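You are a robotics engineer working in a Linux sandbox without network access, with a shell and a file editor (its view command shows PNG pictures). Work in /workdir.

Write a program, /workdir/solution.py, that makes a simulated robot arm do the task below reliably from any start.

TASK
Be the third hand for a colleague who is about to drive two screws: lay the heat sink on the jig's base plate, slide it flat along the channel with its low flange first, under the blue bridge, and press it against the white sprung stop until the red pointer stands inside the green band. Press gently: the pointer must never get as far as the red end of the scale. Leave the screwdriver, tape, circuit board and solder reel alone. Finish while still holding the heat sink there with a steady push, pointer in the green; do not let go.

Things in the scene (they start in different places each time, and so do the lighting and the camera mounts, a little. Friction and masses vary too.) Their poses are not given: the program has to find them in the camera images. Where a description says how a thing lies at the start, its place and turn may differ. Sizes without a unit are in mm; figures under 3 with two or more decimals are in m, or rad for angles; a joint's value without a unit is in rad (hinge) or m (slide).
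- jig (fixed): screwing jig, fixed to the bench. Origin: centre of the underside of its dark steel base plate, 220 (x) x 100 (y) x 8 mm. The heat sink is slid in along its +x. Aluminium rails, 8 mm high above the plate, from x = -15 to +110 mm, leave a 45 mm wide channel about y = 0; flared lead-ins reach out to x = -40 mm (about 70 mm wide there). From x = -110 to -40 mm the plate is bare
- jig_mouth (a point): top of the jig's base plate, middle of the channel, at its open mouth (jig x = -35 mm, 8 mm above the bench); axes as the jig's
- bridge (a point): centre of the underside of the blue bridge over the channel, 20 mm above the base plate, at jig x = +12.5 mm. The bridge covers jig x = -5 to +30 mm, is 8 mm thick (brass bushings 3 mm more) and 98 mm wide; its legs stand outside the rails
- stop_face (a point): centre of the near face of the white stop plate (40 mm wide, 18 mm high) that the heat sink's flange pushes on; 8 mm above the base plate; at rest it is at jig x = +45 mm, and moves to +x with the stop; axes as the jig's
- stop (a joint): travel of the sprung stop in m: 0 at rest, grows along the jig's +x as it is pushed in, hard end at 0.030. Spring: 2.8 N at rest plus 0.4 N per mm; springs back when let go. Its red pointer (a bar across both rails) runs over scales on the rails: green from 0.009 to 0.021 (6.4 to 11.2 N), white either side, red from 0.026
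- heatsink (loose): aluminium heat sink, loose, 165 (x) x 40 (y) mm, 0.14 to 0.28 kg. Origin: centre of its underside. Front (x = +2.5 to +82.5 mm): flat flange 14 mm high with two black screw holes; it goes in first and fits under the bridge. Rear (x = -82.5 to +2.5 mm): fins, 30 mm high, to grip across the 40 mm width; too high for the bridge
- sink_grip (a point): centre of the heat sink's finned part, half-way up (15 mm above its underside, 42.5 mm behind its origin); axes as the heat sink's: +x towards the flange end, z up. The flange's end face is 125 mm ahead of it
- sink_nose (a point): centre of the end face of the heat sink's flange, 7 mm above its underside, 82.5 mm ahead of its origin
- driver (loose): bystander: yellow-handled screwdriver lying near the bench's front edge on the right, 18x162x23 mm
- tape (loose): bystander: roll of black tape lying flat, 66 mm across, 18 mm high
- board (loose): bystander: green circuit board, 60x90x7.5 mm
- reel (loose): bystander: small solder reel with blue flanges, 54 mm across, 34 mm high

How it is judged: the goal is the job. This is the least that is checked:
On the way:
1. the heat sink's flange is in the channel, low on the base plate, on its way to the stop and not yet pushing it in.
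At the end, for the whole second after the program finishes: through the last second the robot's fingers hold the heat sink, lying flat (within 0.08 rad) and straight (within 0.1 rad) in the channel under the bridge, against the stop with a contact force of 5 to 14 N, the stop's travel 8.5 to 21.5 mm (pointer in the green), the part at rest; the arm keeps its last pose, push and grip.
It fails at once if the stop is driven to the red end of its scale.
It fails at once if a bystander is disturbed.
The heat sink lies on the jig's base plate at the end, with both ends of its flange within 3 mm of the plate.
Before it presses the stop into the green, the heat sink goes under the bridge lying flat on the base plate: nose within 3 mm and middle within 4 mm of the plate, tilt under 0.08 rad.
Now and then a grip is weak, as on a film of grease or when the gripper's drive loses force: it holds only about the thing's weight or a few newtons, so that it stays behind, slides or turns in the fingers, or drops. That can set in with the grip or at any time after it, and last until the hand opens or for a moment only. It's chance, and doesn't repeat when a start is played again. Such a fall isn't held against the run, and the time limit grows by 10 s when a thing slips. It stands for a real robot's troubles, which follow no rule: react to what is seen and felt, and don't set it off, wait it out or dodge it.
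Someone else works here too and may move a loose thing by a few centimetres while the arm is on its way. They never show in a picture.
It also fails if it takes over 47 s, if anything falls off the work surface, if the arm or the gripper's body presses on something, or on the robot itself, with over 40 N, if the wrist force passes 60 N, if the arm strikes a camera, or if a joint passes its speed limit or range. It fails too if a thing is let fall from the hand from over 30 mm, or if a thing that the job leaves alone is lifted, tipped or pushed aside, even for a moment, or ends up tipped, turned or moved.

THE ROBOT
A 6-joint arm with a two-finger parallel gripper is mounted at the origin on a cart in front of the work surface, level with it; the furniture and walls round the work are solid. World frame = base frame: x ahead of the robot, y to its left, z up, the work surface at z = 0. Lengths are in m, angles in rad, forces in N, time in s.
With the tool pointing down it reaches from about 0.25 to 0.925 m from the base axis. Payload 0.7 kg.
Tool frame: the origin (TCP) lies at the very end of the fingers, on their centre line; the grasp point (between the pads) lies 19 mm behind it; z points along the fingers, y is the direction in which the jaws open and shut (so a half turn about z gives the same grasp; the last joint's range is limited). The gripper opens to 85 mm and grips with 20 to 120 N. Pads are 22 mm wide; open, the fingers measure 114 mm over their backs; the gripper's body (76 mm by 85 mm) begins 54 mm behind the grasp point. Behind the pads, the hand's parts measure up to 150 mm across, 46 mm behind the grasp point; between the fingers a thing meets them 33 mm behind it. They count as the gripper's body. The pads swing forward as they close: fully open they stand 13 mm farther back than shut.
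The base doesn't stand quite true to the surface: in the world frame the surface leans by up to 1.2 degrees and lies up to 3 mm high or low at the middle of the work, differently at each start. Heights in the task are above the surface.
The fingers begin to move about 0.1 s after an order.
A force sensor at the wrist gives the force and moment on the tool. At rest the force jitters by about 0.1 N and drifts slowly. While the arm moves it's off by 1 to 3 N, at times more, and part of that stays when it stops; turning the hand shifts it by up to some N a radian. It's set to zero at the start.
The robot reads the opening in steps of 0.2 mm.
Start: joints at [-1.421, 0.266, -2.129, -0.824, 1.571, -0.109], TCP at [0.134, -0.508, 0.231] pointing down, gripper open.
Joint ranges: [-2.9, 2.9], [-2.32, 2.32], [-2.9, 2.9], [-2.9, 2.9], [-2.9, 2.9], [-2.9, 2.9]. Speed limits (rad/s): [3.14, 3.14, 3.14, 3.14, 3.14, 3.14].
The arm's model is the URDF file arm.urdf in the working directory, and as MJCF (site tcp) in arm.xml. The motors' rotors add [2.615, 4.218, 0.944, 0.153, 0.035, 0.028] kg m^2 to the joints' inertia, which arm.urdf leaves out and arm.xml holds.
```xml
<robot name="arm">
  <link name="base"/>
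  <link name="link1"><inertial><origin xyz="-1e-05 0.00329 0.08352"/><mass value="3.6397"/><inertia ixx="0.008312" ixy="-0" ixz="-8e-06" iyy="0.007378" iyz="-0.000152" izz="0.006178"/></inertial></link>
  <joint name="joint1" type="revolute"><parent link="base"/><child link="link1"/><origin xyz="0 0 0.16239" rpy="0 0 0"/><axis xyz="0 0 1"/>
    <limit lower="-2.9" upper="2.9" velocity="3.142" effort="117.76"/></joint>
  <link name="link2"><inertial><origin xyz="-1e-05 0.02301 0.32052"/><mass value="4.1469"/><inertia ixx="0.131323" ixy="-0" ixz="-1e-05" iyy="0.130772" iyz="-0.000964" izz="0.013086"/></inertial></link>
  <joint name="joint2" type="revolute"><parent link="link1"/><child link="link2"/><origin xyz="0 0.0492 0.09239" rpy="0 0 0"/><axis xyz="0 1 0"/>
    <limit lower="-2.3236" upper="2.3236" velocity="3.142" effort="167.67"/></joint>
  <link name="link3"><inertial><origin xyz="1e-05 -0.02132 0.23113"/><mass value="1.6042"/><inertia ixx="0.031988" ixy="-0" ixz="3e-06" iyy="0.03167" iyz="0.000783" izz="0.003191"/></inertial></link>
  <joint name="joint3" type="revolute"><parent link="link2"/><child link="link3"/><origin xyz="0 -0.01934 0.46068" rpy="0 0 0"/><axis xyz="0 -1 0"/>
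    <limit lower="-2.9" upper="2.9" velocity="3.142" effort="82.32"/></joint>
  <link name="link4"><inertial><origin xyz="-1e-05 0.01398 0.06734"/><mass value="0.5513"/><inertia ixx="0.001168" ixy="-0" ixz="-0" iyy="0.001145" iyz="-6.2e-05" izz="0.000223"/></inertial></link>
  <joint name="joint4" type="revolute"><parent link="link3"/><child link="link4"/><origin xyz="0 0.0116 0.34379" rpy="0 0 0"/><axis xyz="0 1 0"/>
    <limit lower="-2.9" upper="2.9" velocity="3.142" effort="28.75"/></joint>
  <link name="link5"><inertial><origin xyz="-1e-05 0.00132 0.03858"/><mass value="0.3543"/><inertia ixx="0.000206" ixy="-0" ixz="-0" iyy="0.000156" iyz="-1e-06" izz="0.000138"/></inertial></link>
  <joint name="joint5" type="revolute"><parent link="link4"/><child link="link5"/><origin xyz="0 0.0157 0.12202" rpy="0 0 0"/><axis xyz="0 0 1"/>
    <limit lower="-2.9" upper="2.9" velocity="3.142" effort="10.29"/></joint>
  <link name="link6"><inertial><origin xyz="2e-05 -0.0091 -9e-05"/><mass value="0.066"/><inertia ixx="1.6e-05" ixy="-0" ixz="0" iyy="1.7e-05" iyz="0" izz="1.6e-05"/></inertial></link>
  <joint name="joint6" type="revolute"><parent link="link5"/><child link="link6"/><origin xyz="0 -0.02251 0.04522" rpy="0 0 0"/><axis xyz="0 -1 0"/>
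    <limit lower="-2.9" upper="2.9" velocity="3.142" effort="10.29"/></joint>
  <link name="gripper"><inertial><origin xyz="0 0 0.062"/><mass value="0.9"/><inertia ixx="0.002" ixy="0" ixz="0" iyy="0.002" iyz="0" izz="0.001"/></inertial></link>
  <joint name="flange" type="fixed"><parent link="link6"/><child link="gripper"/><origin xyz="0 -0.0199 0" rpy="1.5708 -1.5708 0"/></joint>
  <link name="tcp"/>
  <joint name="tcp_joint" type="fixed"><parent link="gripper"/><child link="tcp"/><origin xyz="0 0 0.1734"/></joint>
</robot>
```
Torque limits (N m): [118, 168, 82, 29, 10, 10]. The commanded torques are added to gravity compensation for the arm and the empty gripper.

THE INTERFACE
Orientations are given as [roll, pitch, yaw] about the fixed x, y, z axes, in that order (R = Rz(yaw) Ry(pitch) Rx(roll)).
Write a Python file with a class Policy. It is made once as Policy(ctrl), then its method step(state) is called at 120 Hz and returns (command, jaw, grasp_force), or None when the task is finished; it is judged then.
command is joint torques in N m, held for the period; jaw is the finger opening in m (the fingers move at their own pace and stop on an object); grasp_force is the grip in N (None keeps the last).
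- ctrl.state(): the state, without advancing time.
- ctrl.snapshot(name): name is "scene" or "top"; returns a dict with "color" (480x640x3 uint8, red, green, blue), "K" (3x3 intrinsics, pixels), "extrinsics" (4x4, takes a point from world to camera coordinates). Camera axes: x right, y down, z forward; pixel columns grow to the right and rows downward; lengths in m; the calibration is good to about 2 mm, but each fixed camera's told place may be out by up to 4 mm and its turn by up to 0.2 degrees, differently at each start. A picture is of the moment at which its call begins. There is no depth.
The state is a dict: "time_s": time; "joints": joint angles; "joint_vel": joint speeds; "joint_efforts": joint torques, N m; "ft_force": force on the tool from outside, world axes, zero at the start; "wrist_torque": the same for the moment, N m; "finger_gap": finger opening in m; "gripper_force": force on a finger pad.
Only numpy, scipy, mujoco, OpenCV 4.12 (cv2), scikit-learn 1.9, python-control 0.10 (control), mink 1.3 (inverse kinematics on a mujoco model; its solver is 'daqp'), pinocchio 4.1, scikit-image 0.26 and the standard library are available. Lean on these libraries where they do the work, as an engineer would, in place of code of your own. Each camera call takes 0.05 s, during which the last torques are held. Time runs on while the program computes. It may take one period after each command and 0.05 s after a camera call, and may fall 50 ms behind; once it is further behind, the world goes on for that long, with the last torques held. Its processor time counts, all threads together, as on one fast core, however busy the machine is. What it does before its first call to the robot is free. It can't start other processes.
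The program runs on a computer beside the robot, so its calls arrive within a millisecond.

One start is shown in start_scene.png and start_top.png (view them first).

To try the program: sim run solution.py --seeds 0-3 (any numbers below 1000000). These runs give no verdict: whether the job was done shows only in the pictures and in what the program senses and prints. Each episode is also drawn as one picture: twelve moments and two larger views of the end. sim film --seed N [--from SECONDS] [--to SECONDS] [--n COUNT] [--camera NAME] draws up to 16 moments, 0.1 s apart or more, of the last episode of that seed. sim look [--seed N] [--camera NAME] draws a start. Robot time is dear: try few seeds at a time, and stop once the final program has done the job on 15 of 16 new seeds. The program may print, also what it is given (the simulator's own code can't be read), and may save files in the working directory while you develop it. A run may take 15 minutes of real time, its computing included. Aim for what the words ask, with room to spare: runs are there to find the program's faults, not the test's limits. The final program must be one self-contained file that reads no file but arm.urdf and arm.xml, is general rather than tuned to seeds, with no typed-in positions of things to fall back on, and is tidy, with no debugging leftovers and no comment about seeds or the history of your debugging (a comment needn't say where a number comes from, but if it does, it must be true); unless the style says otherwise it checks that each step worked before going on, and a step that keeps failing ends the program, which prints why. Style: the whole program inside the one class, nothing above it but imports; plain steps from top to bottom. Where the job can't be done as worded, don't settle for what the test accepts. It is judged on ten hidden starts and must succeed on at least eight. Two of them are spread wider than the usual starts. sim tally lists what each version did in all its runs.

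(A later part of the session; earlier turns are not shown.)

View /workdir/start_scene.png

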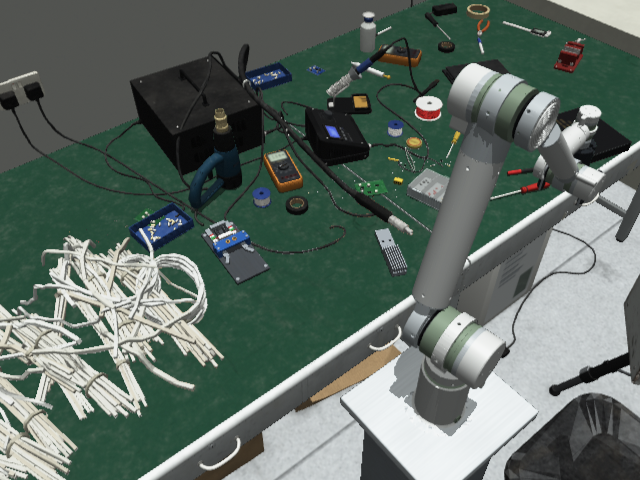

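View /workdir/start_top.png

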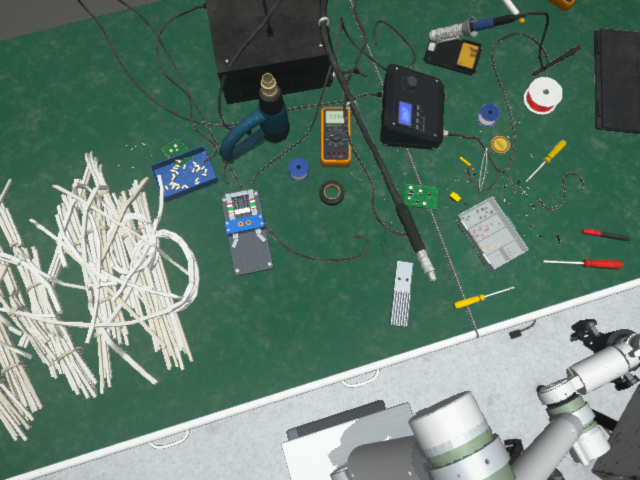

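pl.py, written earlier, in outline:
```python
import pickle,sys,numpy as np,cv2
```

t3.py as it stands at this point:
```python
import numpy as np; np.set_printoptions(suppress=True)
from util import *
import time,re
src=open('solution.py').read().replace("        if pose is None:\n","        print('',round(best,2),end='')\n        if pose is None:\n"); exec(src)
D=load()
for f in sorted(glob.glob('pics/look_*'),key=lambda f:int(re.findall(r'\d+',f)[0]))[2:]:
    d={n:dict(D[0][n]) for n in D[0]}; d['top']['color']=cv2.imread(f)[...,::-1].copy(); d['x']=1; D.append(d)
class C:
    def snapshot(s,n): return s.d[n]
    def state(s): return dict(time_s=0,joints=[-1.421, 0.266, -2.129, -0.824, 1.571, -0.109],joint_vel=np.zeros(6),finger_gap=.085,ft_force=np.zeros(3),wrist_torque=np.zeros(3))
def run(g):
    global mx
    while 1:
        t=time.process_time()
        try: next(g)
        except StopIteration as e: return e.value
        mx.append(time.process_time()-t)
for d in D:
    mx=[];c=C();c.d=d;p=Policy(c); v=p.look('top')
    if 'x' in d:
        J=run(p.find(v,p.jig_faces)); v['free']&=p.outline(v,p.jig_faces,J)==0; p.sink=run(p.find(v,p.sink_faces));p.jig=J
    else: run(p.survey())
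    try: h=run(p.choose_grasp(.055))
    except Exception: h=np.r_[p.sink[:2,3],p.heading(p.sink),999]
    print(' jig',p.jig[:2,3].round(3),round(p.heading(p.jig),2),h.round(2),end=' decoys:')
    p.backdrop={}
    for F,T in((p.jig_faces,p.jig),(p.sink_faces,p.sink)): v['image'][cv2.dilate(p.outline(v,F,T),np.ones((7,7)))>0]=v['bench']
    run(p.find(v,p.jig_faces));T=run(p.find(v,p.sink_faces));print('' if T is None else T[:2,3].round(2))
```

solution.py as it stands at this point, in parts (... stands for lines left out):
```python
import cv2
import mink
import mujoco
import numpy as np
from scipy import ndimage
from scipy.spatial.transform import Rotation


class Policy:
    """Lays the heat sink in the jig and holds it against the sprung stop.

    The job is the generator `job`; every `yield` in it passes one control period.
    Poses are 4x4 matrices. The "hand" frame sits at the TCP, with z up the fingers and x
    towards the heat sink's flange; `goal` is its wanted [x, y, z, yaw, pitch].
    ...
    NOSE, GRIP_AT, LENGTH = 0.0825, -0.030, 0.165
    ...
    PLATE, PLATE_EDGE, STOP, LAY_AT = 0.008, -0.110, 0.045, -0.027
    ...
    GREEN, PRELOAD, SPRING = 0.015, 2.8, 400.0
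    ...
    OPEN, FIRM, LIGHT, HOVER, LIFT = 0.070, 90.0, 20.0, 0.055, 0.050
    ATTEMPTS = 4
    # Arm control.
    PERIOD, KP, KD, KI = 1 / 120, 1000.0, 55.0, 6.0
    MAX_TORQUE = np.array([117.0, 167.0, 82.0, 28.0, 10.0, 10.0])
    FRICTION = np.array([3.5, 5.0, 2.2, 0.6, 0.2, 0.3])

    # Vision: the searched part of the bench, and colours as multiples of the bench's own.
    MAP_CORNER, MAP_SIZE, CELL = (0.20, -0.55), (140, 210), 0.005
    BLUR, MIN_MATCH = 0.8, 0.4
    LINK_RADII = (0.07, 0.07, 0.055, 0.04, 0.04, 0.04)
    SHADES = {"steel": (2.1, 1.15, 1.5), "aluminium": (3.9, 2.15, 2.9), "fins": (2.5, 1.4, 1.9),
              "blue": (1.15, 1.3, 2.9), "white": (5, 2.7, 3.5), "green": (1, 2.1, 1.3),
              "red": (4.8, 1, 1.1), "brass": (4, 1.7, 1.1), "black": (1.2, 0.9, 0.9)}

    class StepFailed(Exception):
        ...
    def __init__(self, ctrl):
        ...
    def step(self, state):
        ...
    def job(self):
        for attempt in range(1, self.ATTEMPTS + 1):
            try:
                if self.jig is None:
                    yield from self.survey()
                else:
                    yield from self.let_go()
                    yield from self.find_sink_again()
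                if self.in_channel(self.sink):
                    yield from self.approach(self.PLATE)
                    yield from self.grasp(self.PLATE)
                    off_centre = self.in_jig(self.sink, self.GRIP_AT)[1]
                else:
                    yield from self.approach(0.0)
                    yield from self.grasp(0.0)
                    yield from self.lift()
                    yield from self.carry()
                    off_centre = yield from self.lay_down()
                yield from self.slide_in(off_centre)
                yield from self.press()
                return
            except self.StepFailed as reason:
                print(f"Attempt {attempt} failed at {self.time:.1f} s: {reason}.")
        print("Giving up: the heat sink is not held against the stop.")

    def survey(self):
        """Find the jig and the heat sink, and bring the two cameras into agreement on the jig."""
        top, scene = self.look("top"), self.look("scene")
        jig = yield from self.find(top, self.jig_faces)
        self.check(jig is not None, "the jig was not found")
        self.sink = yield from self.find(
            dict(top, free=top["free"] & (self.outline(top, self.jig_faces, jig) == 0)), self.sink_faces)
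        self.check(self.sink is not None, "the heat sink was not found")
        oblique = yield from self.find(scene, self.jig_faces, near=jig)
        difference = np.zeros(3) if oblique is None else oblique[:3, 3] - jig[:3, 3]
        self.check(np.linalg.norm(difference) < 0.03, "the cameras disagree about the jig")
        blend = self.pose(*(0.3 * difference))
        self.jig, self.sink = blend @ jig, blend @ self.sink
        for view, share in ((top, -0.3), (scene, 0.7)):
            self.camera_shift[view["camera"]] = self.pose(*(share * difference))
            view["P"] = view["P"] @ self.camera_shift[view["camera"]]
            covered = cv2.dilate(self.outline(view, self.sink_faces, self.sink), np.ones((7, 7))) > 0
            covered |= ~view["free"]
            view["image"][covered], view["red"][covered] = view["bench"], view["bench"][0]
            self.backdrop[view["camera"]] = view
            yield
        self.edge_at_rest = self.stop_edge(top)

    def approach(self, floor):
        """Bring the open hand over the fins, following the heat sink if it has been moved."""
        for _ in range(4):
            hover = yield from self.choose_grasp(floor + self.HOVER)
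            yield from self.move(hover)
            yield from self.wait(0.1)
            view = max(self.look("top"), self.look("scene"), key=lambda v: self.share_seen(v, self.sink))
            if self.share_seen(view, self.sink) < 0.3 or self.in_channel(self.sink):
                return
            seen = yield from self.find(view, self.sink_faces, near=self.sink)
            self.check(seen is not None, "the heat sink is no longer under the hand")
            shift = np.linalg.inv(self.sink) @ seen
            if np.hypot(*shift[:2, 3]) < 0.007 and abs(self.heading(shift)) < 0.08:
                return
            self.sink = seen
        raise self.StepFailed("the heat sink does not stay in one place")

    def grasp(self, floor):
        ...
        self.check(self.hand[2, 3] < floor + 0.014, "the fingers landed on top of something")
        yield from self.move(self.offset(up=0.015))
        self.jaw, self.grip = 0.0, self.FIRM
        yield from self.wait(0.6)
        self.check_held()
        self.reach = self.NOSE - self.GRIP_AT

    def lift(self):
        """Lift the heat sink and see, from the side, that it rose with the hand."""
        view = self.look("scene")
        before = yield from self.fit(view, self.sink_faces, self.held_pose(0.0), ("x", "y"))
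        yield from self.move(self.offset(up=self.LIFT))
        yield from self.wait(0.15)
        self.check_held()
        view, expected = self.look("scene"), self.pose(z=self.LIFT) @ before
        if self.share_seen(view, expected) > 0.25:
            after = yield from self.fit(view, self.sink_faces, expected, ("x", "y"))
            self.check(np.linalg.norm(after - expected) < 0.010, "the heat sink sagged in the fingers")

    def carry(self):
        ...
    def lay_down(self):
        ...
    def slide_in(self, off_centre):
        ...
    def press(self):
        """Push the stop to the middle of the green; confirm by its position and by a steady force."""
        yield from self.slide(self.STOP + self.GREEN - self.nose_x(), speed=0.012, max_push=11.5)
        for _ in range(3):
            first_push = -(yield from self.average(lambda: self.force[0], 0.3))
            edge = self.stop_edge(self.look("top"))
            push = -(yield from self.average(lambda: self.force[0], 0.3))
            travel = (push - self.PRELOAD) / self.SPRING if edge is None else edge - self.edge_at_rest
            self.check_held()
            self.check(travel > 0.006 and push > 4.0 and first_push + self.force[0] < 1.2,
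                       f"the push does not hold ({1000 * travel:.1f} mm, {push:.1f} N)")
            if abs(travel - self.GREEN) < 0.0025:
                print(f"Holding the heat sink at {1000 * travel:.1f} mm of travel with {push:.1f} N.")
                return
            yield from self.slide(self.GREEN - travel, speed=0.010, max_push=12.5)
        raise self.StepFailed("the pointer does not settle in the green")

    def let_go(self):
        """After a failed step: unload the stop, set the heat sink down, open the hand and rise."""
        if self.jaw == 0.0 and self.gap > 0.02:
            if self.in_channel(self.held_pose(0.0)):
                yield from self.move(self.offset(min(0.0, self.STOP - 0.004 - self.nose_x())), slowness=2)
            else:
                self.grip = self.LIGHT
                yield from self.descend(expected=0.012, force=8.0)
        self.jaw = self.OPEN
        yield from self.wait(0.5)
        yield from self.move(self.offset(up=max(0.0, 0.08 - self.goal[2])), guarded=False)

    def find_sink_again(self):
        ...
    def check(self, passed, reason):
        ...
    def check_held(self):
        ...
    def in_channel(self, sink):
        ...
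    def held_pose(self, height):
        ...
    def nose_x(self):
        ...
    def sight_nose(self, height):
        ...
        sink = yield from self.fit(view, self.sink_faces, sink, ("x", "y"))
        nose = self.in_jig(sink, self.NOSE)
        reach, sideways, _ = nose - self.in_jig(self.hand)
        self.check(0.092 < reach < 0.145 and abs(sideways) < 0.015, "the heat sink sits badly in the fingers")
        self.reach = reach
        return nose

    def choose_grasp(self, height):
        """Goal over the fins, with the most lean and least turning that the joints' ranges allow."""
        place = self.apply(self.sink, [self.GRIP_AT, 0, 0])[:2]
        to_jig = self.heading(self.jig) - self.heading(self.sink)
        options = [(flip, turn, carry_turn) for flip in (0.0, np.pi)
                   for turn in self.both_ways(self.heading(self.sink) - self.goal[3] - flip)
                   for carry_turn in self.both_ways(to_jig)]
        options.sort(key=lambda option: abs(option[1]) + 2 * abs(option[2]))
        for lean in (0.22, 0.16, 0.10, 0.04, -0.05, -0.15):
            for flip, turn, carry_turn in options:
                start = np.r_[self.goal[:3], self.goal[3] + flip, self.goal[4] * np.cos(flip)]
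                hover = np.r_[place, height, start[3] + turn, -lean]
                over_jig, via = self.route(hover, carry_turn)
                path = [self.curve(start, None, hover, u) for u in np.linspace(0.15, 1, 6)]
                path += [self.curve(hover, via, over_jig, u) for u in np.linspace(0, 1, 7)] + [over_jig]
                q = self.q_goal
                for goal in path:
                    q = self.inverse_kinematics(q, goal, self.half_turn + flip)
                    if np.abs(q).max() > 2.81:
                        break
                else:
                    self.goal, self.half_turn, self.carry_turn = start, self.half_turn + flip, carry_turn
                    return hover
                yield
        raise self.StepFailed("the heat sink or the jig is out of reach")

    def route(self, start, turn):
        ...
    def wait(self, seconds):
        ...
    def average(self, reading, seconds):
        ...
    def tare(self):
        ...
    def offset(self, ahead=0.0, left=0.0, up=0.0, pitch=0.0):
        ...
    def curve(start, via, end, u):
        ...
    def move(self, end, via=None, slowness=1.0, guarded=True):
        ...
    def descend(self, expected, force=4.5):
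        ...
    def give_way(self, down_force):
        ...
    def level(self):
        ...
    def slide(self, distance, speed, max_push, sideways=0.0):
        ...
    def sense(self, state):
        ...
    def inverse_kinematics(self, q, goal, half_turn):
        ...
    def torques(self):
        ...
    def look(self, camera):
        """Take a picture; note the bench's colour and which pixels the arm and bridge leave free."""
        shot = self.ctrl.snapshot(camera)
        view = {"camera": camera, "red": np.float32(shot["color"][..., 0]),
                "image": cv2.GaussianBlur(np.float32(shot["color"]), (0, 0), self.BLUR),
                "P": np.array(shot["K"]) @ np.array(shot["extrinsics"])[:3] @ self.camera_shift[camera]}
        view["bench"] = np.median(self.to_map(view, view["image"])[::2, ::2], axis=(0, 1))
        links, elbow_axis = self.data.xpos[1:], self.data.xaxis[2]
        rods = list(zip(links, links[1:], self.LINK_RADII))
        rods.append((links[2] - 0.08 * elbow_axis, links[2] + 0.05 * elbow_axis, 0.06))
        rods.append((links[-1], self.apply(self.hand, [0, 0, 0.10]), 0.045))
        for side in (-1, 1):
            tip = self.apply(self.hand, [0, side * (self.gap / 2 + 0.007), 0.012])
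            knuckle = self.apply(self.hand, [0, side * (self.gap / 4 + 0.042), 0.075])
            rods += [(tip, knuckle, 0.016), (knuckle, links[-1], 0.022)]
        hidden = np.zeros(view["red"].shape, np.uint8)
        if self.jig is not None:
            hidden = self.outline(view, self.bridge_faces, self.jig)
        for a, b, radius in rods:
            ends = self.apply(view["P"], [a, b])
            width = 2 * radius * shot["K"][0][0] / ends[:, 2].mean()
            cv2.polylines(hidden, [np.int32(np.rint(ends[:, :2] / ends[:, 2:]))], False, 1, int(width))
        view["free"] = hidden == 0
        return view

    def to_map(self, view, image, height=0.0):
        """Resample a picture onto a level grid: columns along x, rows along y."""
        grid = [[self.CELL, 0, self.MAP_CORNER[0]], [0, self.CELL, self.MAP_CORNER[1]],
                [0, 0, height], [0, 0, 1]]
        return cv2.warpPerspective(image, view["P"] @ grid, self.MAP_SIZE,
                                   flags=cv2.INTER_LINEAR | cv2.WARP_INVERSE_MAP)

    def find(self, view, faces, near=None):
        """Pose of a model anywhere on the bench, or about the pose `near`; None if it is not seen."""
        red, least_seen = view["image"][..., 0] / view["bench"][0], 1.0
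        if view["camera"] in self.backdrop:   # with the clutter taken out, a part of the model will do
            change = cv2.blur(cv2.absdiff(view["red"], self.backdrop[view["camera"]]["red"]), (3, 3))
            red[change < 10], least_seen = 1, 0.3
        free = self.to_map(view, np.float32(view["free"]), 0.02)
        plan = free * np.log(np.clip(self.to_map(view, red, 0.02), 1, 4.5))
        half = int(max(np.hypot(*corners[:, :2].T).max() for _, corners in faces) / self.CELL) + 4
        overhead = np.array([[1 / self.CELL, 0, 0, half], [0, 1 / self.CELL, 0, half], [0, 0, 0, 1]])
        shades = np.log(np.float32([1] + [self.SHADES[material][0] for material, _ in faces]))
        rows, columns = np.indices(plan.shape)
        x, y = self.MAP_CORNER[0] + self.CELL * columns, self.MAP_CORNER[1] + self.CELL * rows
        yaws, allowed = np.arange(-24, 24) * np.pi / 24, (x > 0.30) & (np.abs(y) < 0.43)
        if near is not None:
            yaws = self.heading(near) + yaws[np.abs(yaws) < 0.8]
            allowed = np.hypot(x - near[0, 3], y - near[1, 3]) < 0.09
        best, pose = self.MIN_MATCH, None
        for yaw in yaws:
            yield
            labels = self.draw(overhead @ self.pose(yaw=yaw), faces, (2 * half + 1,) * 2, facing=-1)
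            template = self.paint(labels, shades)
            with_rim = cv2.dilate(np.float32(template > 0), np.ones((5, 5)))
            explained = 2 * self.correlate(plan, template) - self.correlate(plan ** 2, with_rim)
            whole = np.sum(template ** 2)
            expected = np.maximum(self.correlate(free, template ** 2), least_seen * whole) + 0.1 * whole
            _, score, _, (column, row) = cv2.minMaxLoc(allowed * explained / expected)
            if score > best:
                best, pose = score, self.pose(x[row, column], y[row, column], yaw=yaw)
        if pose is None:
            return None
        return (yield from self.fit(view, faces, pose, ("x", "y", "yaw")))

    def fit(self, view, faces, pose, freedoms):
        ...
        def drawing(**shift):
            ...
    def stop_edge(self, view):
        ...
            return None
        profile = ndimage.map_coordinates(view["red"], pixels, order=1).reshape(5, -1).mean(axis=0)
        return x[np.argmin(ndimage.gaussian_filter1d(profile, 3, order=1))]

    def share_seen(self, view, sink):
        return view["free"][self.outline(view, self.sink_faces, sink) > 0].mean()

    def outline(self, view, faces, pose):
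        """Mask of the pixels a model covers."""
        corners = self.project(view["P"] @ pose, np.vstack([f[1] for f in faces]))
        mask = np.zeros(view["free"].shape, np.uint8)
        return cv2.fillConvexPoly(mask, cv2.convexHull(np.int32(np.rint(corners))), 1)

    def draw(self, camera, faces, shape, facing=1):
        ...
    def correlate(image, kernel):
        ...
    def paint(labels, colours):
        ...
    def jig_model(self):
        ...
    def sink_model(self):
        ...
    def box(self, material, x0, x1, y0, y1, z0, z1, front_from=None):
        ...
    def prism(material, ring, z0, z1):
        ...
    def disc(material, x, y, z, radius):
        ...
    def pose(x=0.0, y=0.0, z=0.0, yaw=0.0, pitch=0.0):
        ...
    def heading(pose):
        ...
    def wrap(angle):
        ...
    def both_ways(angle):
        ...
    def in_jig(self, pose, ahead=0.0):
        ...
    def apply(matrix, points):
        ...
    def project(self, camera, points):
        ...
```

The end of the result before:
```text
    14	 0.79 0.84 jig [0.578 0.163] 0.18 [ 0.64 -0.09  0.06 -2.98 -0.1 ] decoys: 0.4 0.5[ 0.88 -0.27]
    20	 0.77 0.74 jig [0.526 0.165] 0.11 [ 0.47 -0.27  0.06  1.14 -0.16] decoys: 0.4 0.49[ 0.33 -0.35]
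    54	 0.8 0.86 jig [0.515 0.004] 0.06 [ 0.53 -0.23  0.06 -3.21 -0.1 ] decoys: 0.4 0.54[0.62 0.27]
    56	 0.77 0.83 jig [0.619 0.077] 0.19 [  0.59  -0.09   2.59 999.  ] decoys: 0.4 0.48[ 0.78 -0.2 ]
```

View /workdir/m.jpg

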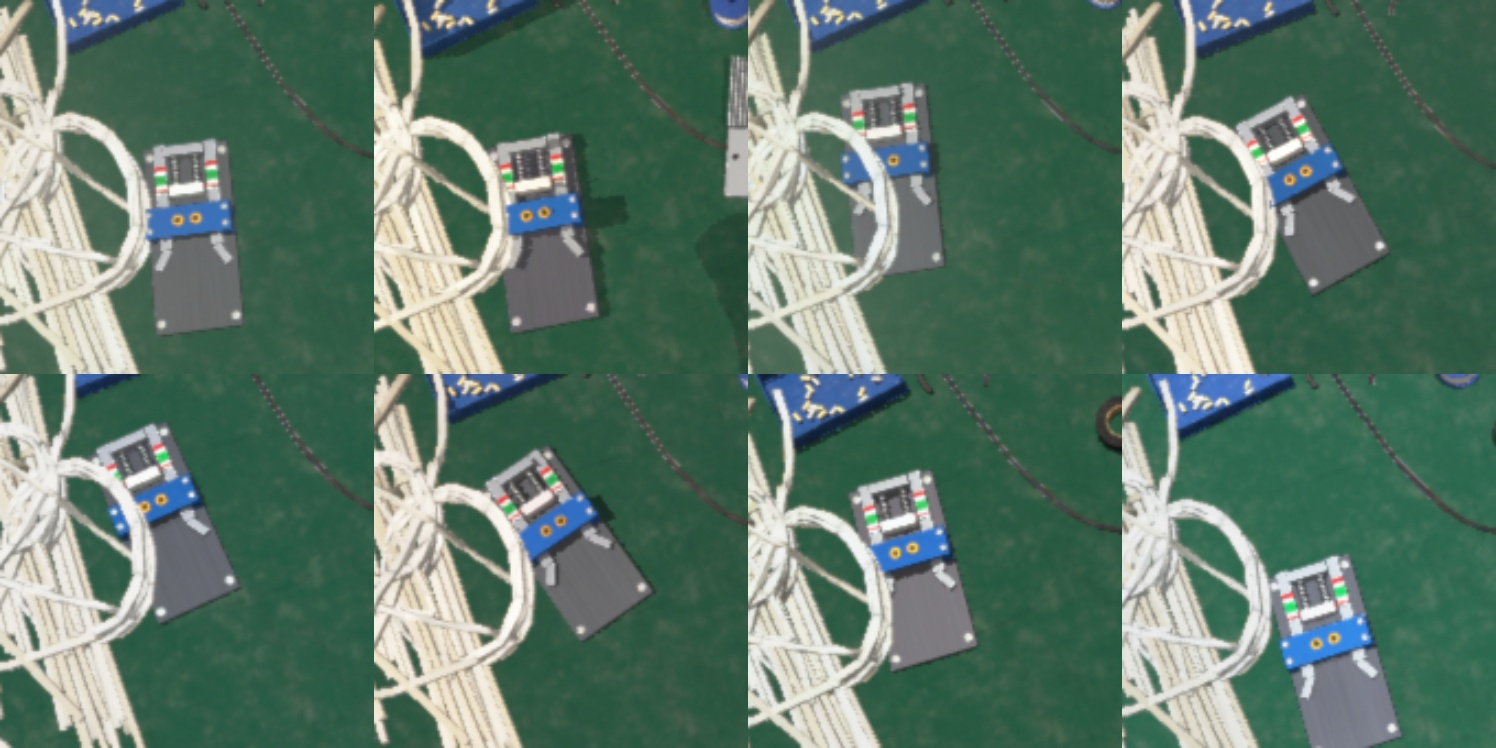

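```bash
cd /workdir; python - <<'E'
s=open('solution.py').read()
def R(a,b):
    global s
    assert s.count(a)==1,(a,s.count(a)); s=s.replace(a,b)
a=s.index('    def survey'); b=s.index('    def approach')
s=s[:a]+'''    def survey(self):
        """Find the jig and the heat sink, and bring the two cameras into agreement on the jig."""
        top, scene = self.look("top"), self.look("scene")
        jig = yield from self.find(dict(top, free=top["free"] & ~self.pale_clutter(top)), self.jig_faces)
        self.check(jig is not None, "the jig was not found")
        beside_jig = top["free"] & (self.outline(top, self.jig_faces, jig) == 0)
        sink = yield from self.find(dict(top, free=beside_jig), self.sink_faces)
        self.check(sink is not None, "the heat sink was not found")
        uncovered = scene["free"] & ~self.pale_clutter(scene)
        oblique = yield from self.find(dict(scene, free=uncovered), self.jig_faces, near=jig)
        difference = np.zeros(3)
        if oblique is not None and np.linalg.norm((oblique - jig)[:3, 3]) < 0.022:
            difference = (oblique - jig)[:3, 3]
        blend = self.pose(*(0.3 * difference))
        self.jig, self.sink = blend @ jig, blend @ sink
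        for view, share in ((top, -0.3), (scene, 0.7)):
            self.camera_shift[view["camera"]] = self.pose(*(share * difference))
            view["P"] = view["P"] @ self.camera_shift[view["camera"]]
            covered = (self.outline(view, self.sink_faces, self.sink, rim=3) > 0) | ~view["free"]
            view["image"][covered], view["red"][covered] = view["bench"], view["bench"][0]
            view["free"] = ~self.pale_clutter(view)
            self.backdrop[view["camera"]] = view
            yield
        self.edge_at_rest = self.stop_edge(top)

'''+s[b:]
R('''        view["free"] = hidden == 0
        return view
''','''        view["free"] = hidden == 0
        if camera in self.backdrop:
            view["free"] &= self.backdrop[camera]["free"]
        return view

    @staticmethod
    def pale_clutter(view):
        """Mask of pale patches wider than any part of the jig, such as cables arching over it."""
        pale = np.uint8(view["image"][..., 0] > 3.2 * view["bench"][0])
        core = cv2.erode(pale, cv2.getStructuringElement(cv2.MORPH_ELLIPSE, (9, 9)))
        return cv2.dilate(core, cv2.getStructuringElement(cv2.MORPH_ELLIPSE, (13, 13))) > 0
''')
R('def outline(self, view, faces, pose):','def outline(self, view, faces, pose, rim=0):')
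R('"""Mask of the pixels a model covers."""','"""Mask of the pixels a model covers, widened by `rim` pixels."""')
R('''        return cv2.fillConvexPoly(mask, cv2.convexHull(np.int32(np.rint(corners))), 1)''','''        cv2.fillConvexPoly(mask, cv2.convexHull(np.int32(np.rint(corners))), 1)
        return cv2.dilate(mask, np.ones((2 * rim + 1, 2 * rim + 1)))''')
R('''        best, pose = self.MIN_MATCH, None
''','''        if faces is self.jig_faces:           # the blue bridge is at the jig's middle
            colour = self.to_map(view, view["image"], 0.036) / view["bench"]
            allowed &= cv2.blur(np.float32(colour[..., 2] > 1.7 * colour[..., 0]), (11, 11)) > 0.15
        best, pose = self.MIN_MATCH, None
''')
R('BLUR, MIN_MATCH = 0.8, 0.4','BLUR, MIN_MATCH = 0.8, 0.35')
R('''            travel = (push - self.PRELOAD) / self.SPRING if edge is None else edge - self.edge_at_rest
''','''            travel = (push - self.PRELOAD) / self.SPRING if edge is None else edge - self.edge_at_rest
''')
R('''        for lean in (0.22''','''        bearing = np.arctan2(place[1], place[0])
        if may_regrasp and abs(self.wrap(self.heading(self.sink) - bearing)) > 2.6:
            options += [(flip, turn, None) for flip, turn, _ in options]
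        for lean in (0.22''')
R('''                over_jig, via = self.route(hover, carry_turn)
''','')
R('''                path += [self.curve(hover,''','''                if carry_turn is not None:
                    over_jig, via = self.route(hover, carry_turn)
                    path += [self.curve(hover,''')
R('''    def choose_grasp(self, height):
        """Goal over the fins, with the most lean and least turning that the joints' ranges allow."""''','''    def choose_grasp(self, height, may_regrasp):
        """Goal over the fins, with the most lean and least turning that the joints' ranges allow.

        If the flange points at the arm's base, the last joint's range may allow no grasp that
        also reaches the jig; `carry_turn` is then None.
        """''')
R('def approach(self, floor):','def approach(self, floor, may_regrasp=False):')
R('self.choose_grasp(floor + self.HOVER)','self.choose_grasp(floor + self.HOVER, may_regrasp)')
R('< 0.08:\n','< 0.05:\n')
R('''                    yield from self.approach(0.0)
''','''                    yield from self.approach(0.0, may_regrasp=True)
                    if self.carry_turn is None:
                        yield from self.turn_on_bench()
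                        yield from self.approach(0.0)
''')
R('''    def lift(self):''','''    def turn_on_bench(self):
        """Pick the heat sink up and set it down turned, to the side where the bench is barer."""
        view = self.backdrop["top"]

        def clutter(turn):
            turned = self.sink @ self.pose(self.GRIP_AT, yaw=turn) @ self.pose(-self.GRIP_AT)
            under = self.outline(view, self.sink_faces, turned, rim=8) > 0
            return np.abs(view["image"][under] - view["bench"]).mean()

        turn = min((-0.85, 0.85), key=clutter)
        yield from self.grasp(0.0)
        height = self.goal[2]
        yield from self.move(self.offset(up=0.015))
        yield from self.move(self.goal + [0, 0, 0, turn, 0])
        self.check_held()
        yield from self.tare()
        yield from self.descend(height - 0.005)
        self.sink = self.held_pose(0.0)
        yield from self.let_go()

    def lift(self):''')
R('After a failed step: unload the stop, set the heat sink down, open the hand and rise.','Unload the stop or set the heat sink down, then open the hand and rise.')
open('solution.py','w').write(s)
E
sed -i 's/choose_grasp(.055)/choose_grasp(.055,True)/; s/J=run(p.find(v,p.jig_faces))/J=run(p.find(dict(v,free=v["free"]\&~p.pale_clutter(v)),p.jig_faces)); print(" masked",int((p.pale_clutter(v)\&(p.outline(v,p.jig_faces,J)>0)).sum()),end="")/; s/h.round(2),/h.round(2),p.carry_turn and round(p.carry_turn,1),/' t3.py
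OMP_NUM_THREADS=1 python t3.py | tail -n +9 | nl -v0 | awk '/999|None/ || !/masked 0 /'
cat solution.py devtail.txt > dev.py; sim run dev.py --seeds 0-2
```

```text
    14	 0.79 masked 0 0.84 jig [0.578 0.163] 0.18 [ 0.64 -0.09  0.06  3.3  -0.22] None decoys: 0.35 0.5[ 0.88 -0.27]
    19	 0.77 masked 129 0.85 jig [0.552 0.218] -0.24 [ 0.54 -0.09  0.06 -2.38 -0.22] 2.1 decoys: 0.35 0.46[0.85 0.35]
    23	 0.6 masked 477 0.86 jig [0.568 0.243] -0.18 [ 0.62 -0.03  0.06  2.72 -0.22] 3.4 decoys: 0.35 0.46[ 0.79 -0.2 ]
    32	 0.8 masked 36 0.84 jig [0.493 0.216] -0.06 [ 0.46 -0.15  0.06  0.68 -0.22] 5.5 decoys: 0.35 0.47[0.84 0.37]
    35	 0.63 masked 143 0.84 jig [0.637 0.251] -0.22 [ 0.62 -0.21  0.06  2.16 -0.22] 3.9 decoys: 0.35 0.52[0.86 0.42]
    41	 0.66 masked 441 0.85 jig [0.604 0.209] 0.15 [ 0.45 -0.04  0.06 -2.05 -0.22] 2.2 decoys: 0.35 0.52[ 0.87 -0.27]
    47	 0.56 masked 853 0.8 jig [0.667 0.217] 0.06 [ 0.46 -0.19  0.06 -1.87 -0.22] 1.9 decoys: 0.35 0.52[0.88 0.19]
    50	 0.7 masked 202 0.84 jig [0.63  0.195] 0.26 [ 0.49 -0.05  0.06 -2.19 -0.22] 2.4 decoys: 0.35 0.45[ 0.39 -0.3 ]
    54	 0.8 masked 0 0.86 jig [0.515 0.004] 0.06 [ 0.53 -0.23  0.06  3.07 -0.22] None decoys: 0.35 0.54[0.62 0.27]
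    55	 0.6 masked 370 0.85 jig [0.611 0.233] -0.08 [ 0.55 -0.16  0.06  0.2  -0.22] -0.3 decoys: 0.35 0.46[ 0.42 -0.31]
    56	 0.77 masked 0 0.83 jig [0.619 0.077] 0.19 [ 0.61 -0.1   0.06  2.59 -0.22] None decoys: 0.35 0.48[ 0.78 -0.2 ]
seed 0: stopped at 3.48 s: the program stopped with an error, or used up its computing time (3.48 s)
  peaks (forces smoothed over 0.04 s; joint_speed as a share of its limit): {'wrist_N': 1.17, 'joint_speed': 0.54}
  printed:
    Traceback (most recent call last):
      File "/workdir/dev.py", line 706, in step
        r=super().step(st); s.cpu.append(_t.process_time()-t)
      File "/workdir/dev.py", line 74, in step
        if next(self.steps, "finished") == "finished":
           ~~~~^^^^^^^^^^^^^^^^^^^^^^^^
      File "/workdir/dev.py", line 93, in job
        yield from self.approach(0.0, may_regrasp=True)
      File "/workdir/dev.py", line 726, in g
        r=yield from getattr(Base,n)(s,*a,**k)
          ^^^^^^^^^^^^^^^^^^^^^^^^^^^^^^^^^^^^
      File "/workdir/dev.py", line 139, in approach
        view = max(self.look("top"), self.look("scene"), key=lambda v: self.share_seen(v, self.sink))
                   ~~~~~~~~~^^^^^^^
      File "/workdir/dev.py", line 714, in look
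        v=super().look(c)
      File "/workdir/dev.py", line 490, in look
        hidden = self.outline(view, self.bridge_faces, self.jig)
      File "/workdir/dev.py", line 602, in outline
        mask = np.zeros(view["free"].shape, np.uint8)
                        ~~~~^^^^^^^^
    KeyError: 'free'
       fit top [0.6616 0.0281] -0.244 d=[ 2.  -1.5] seen=1.00
       fit top [ 0.5195 -0.2062] 1.444 d=[-1.3  0.3] seen=1.00
       fit scene [0.6522 0.0271] -0.244 d=[ 2.9 -2.2] seen=1.00
       edge 0.058
seed 1: stopped at 3.80 s: the program stopped with an error, or used up its computing time (3.8 s)
  peaks (forces smoothed over 0.04 s; joint_speed as a share of its limit): {'wrist_N': 1.16, 'joint_speed': 0.35}
  printed:
    Traceback (most recent call last):
      File "/workdir/dev.py", line 706, in step
        r=super().step(st); s.cpu.append(_t.process_time()-t)
      File "/workdir/dev.py", line 74, in step
        if next(self.steps, "finished") == "finished":
           ~~~~^^^^^^^^^^^^^^^^^^^^^^^^
      File "/workdir/dev.py", line 93, in job
        yield from self.approach(0.0, may_regrasp=True)
      File "/workdir/dev.py", line 726, in g
        r=yield from getattr(Base,n)(s,*a,**k)
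          ^^^^^^^^^^^^^^^^^^^^^^^^^^^^^^^^^^^^
      File "/workdir/dev.py", line 139, in approach
        view = max(self.look("top"), self.look("scene"), key=lambda v: self.share_seen(v, self.sink))
                   ~~~~~~~~~^^^^^^^
      File "/workdir/dev.py", line 714, in look
        v=super().look(c)
      File "/workdir/dev.py", line 490, in look
        hidden = self.outline(view, self.bridge_faces, self.jig)
      File "/workdir/dev.py", line 602, in outline
        mask = np.zeros(view["free"].shape, np.uint8)
                        ~~~~^^^^^^^^
    KeyError: 'free'
       fit top [0.572  0.1129] 0.283 d=[ 1.4 -2.5] seen=1.00
       fit top [ 0.5993 -0.0949] 0.281 d=[-0.6  0.3] seen=1.00
       fit scene [0.5754 0.1121] 0.291 d=[ 4.3 -4.3] seen=1.00
       edge 0.058
seed 2: stopped at 3.50 s: the program stopped with an error, or used up its computing time (3.5 s)
  peaks (forces smoothed over 0.04 s; joint_speed as a share of its limit): {'wrist_N': 1.2, 'joint_speed': 0.42}; upsets: ['heatsink was moved 19 mm at 2.6 s']
  printed:
    Traceback (most recent call last):
      File "/workdir/dev.py", line 706, in step
        r=super().step(st); s.cpu.append(_t.process_time()-t)
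      File "/workdir/dev.py", line 74, in step
        if next(self.steps, "finished") == "finished":
           ~~~~^^^^^^^^^^^^^^^^^^^^^^^^
      File "/workdir/dev.py", line 93, in job
        yield from self.approach(0.0, may_regrasp=True)
      File "/workdir/dev.py", line 726, in g
        r=yield from getattr(Base,n)(s,*a,**k)
          ^^^^^^^^^^^^^^^^^^^^^^^^^^^^^^^^^^^^
      File "/workdir/dev.py", line 139, in approach
        view = max(self.look("top"), self.look("scene"), key=lambda v: self.share_seen(v, self.sink))
                   ~~~~~~~~~^^^^^^^
      File "/workdir/dev.py", line 714, in look
        v=super().look(c)
      File "/workdir/dev.py", line 490, in look
        hidden = self.outline(view, self.bridge_faces, self.jig)
      File "/workdir/dev.py", line 602, in outline
        mask = np.zeros(view["free"].shape, np.uint8)
                        ~~~~^^^^^^^^
    KeyError: 'free'
       fit top [0.6301 0.1009] -0.204 d=[-0.2  0.8] seen=1.00
       fit top [ 0.4562 -0.0413] 0.932 d=[-0.3 -1.8] seen=1.00
       fit scene [0.6238 0.1065] -0.205 d=[-0.5 -3.6] seen=1.00
       edge 0.058
seed 0 drawn, picture: /workdir/pics/film_12_0.png
seed 1 drawn, picture: /workdir/pics/film_12_1.png
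seed 2 drawn, picture: /workdir/pics/film_12_2.png
3 run
```

```bash
cd /workdir; cat > ed.py <<'E'
s=open('solution.py').read()
def R(a,b):
    global s
    assert s.count(a)==1,(a,s.count(a)); s=s.replace(a,b); open('solution.py','w').write(s)
E
python - <<'E'
from ed import R
R('mask = np.zeros(view["free"].shape','mask = np.zeros(view["red"].shape')
R('in self.both_ways(to_jig)]','in self.both_ways(to_jig) if abs(carry_turn) < 4.5]')
R('''        core = cv2.erode(pale, cv2.getStructuringElement(cv2.MORPH_ELLIPSE, (9, 9)))
        return cv2.dilate(core, cv2.getStructuringElement(cv2.MORPH_ELLIPSE, (13, 13))) > 0''','''        core = morphology.remove_small_objects(cv2.erode(pale, morphology.disk(3)) > 0, max_size=40)
        return cv2.dilate(np.uint8(core), morphology.disk(5)) > 0''')
R('import Rotation\n','import Rotation\nfrom skimage import morphology\n')
E
cat > t4.py <<'E'
exec(open('t3.py').read().split('for d in D:\n')[0])
o=[]
for k in (19,23,35,41,47,50,55,12):
    mx=[];c=C();c.d=D[8+k];p=Policy(c); v=p.look('top'); m=p.pale_clutter(v)
    T=run(p.find(dict(v,free=v['free']&~m),p.jig_faces)); raw=c.d['top']['color'].copy(); raw[m]//=np.uint8([1,1,4])
    cc=p.project(v['P']@T,np.zeros((1,3)))[0].astype(int)-48
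    im=cv2.resize(cv2.getRectSubPix(raw,(96,96),tuple(cc+47.5)),None,fx=4,fy=4,interpolation=cv2.INTER_CUBIC)[...,::-1].copy()
    for f in p.jig_faces:
        if np.ptp(f[1][:,2])==0: cv2.polylines(im,[np.int32(((p.project(v['P']@T,f[1])-cc)*4+1.5)*16)],True,(255,0,255),1,cv2.LINE_AA,4)
    o.append(im)
cv2.imwrite('m.jpg',np.vstack([np.hstack(o[:4]),np.hstack(o[4:])]))
E
python t4.py; OMP_NUM_THREADS=1 python t3.py | tail -n +9 | nl -v0 | awk '/999|None/ || !/masked 0 /'
cat solution.py devtail.txt > dev.py; sim run dev.py --seeds 2
```

View /workdir/m.jpg

```text
 0.8 0.63 0.64 0.72 0.59 0.74 0.62 0.8    14	 0.79 masked 0 0.84 jig [0.578 0.163] 0.18 [ 0.64 -0.09  0.06  3.3  -0.22] None decoys: 0.35 0.5[ 0.88 -0.27]
    19	 0.8 masked 172 0.85 jig [0.552 0.218] -0.24 [ 0.54 -0.09  0.06 -2.38 -0.22] 2.1 decoys: 0.35 0.46[0.85 0.35]
    23	 0.63 masked 513 0.86 jig [0.568 0.243] -0.18 [ 0.62 -0.03  0.06  2.72 -0.22] 3.4 decoys: 0.35 0.46[ 0.79 -0.2 ]
    32	 0.78 masked 35 0.84 jig [0.493 0.216] -0.06 [ 0.46 -0.15  0.06  0.68 -0.16] -0.7 decoys: 0.35 0.47[0.84 0.37]
    41	 0.72 masked 171 0.85 jig [0.604 0.209] 0.15 [ 0.45 -0.04  0.06 -2.05 -0.22] 2.2 decoys: 0.35 0.52[ 0.87 -0.27]
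    47	 0.59 masked 814 0.8 jig [0.667 0.217] 0.06 [ 0.46 -0.19  0.06 -1.87 -0.22] 1.9 decoys: 0.35 0.52[0.88 0.19]
    50	 0.74 masked 351 0.84 jig [0.63  0.195] 0.26 [ 0.49 -0.05  0.06 -2.19 -0.22] 2.4 decoys: 0.35 0.45[ 0.39 -0.3 ]
    54	 0.8 masked 0 0.86 jig [0.515 0.004] 0.06 [ 0.53 -0.23  0.06  3.07 -0.22] None decoys: 0.35 0.54[0.62 0.27]
    55	 0.62 masked 407 0.85 jig [0.611 0.233] -0.08 [ 0.55 -0.16  0.06  0.2  -0.22] -0.3 decoys: 0.35 0.46[ 0.42 -0.31]
    56	 0.77 masked 0 0.83 jig [0.619 0.077] 0.19 [ 0.61 -0.1   0.06  2.59 -0.22] None decoys: 0.35 0.48[ 0.78 -0.2 ]
seed 2: ran (20.49 s)
  peaks (forces smoothed over 0.04 s; joint_speed as a share of its limit): {'wrist_N': 12.11, 'joint_speed': 0.63}; upsets: ['heatsink was moved 19 mm at 2.6 s']
  printed:
       fit top [0.6301 0.1009] -0.204 d=[-0.2  0.8] seen=1.00
       fit top [ 0.4562 -0.0413] 0.932 d=[-0.3 -1.8] seen=1.00
       fit scene [0.6238 0.1065] -0.205 d=[-0.5 -3.6] seen=1.00
       edge 0.058
       fit scene [ 0.4693 -0.0462] 0.937 d=[-2.4 -7.1] seen=0.76
       fit scene [ 0.4691 -0.0464] 0.942 d=[-1.7  0.1] seen=0.83
    approach t=5.1 z=0.0550 p=-0.220 F=[0.8 2.5 0.3] gap=69.9 gf=0 reach=0.1125 q3=-2.53 q6=-1.31 
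    grasp t=8.3 z=0.0085 p=-0.220 F=[-1.9  1.2 11. ] gap=38.2 gf=90 reach=0.1125 q3=-2.52 q6=-1.31 
       fit scene [ 0.4692 -0.045 ] 0.939 d=[0.8 1.1] seen=0.71
       fit scene [ 0.4671 -0.0441] 0.939 d=[-0.6  2.2] seen=0.72
    lift t=9.2 z=0.0578 p=-0.220 F=[ 0.1  0.2 -2. ] gap=38.2 gf=90 reach=0.1125 q3=-2.53 q6=-1.31 
       fit top [0.5191 0.1278] -0.207 d=[-2.4  3. ] seen=0.37
    carry t=11.5 z=0.0580 p=-0.220 F=[ 1.1 -0.3 -1.8] gap=38.2 gf=90 reach=0.1101 q3=-2.43 q6=0.38 
       fit top [0.5223 0.1249] -0.203 d=[0.6 2.9] seen=0.26
    lay_down t=13.8 z=0.0194 p=-0.198 F=[-1.8 -0.4  9.9] gap=38.2 gf=92 reach=0.1107 q3=-2.41 q6=0.37 0.0005
    slide_in t=16.7 z=0.0195 p=-0.201 F=[1.5 0.5 7.7] gap=38.2 gf=91 reach=0.1107 q3=-2.24 q6=0.33 
       edge 0.073
    Holding the heat sink at 15.0 mm of travel with 9.3 N.
    press t=19.2 z=0.0199 p=-0.201 F=[-9.3 -1.8  2.7] gap=38.2 gf=91 reach=0.1107 q3=-2.18 q6=0.31 
    id 7120 cpu ms 50/99 [ 0.  10.4] jolt 16.0
seed 2 drawn, picture: /workdir/pics/film_13_2.png
1 run
```

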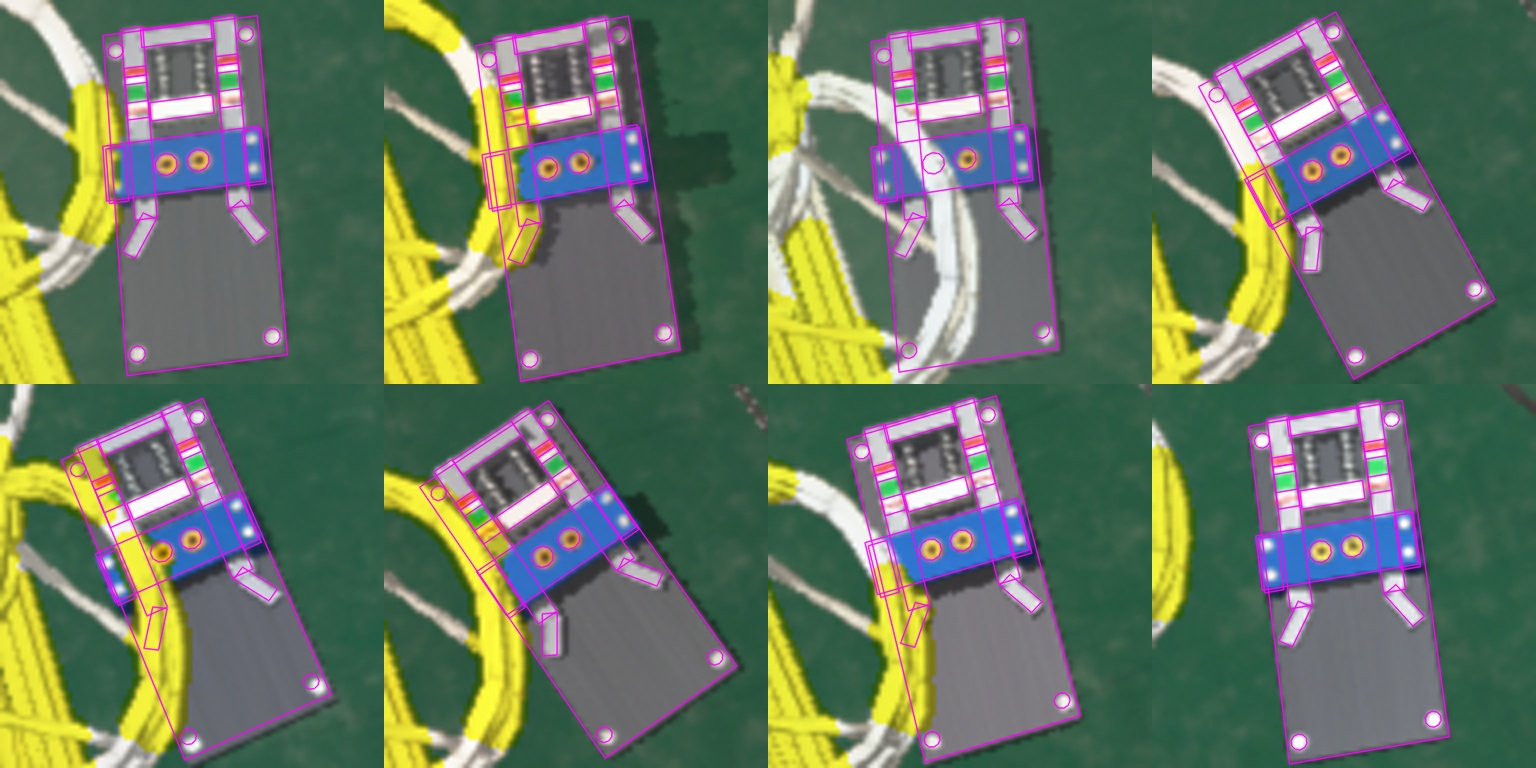

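```bash
cd /workdir; python -c "
from pl import *
L,p=pickle.load(open('data/run_7120.pkl','rb')); plot(L,'p.png',5,20)"
```

View /workdir/p.png

View /workdir/pics/film_13_2.png

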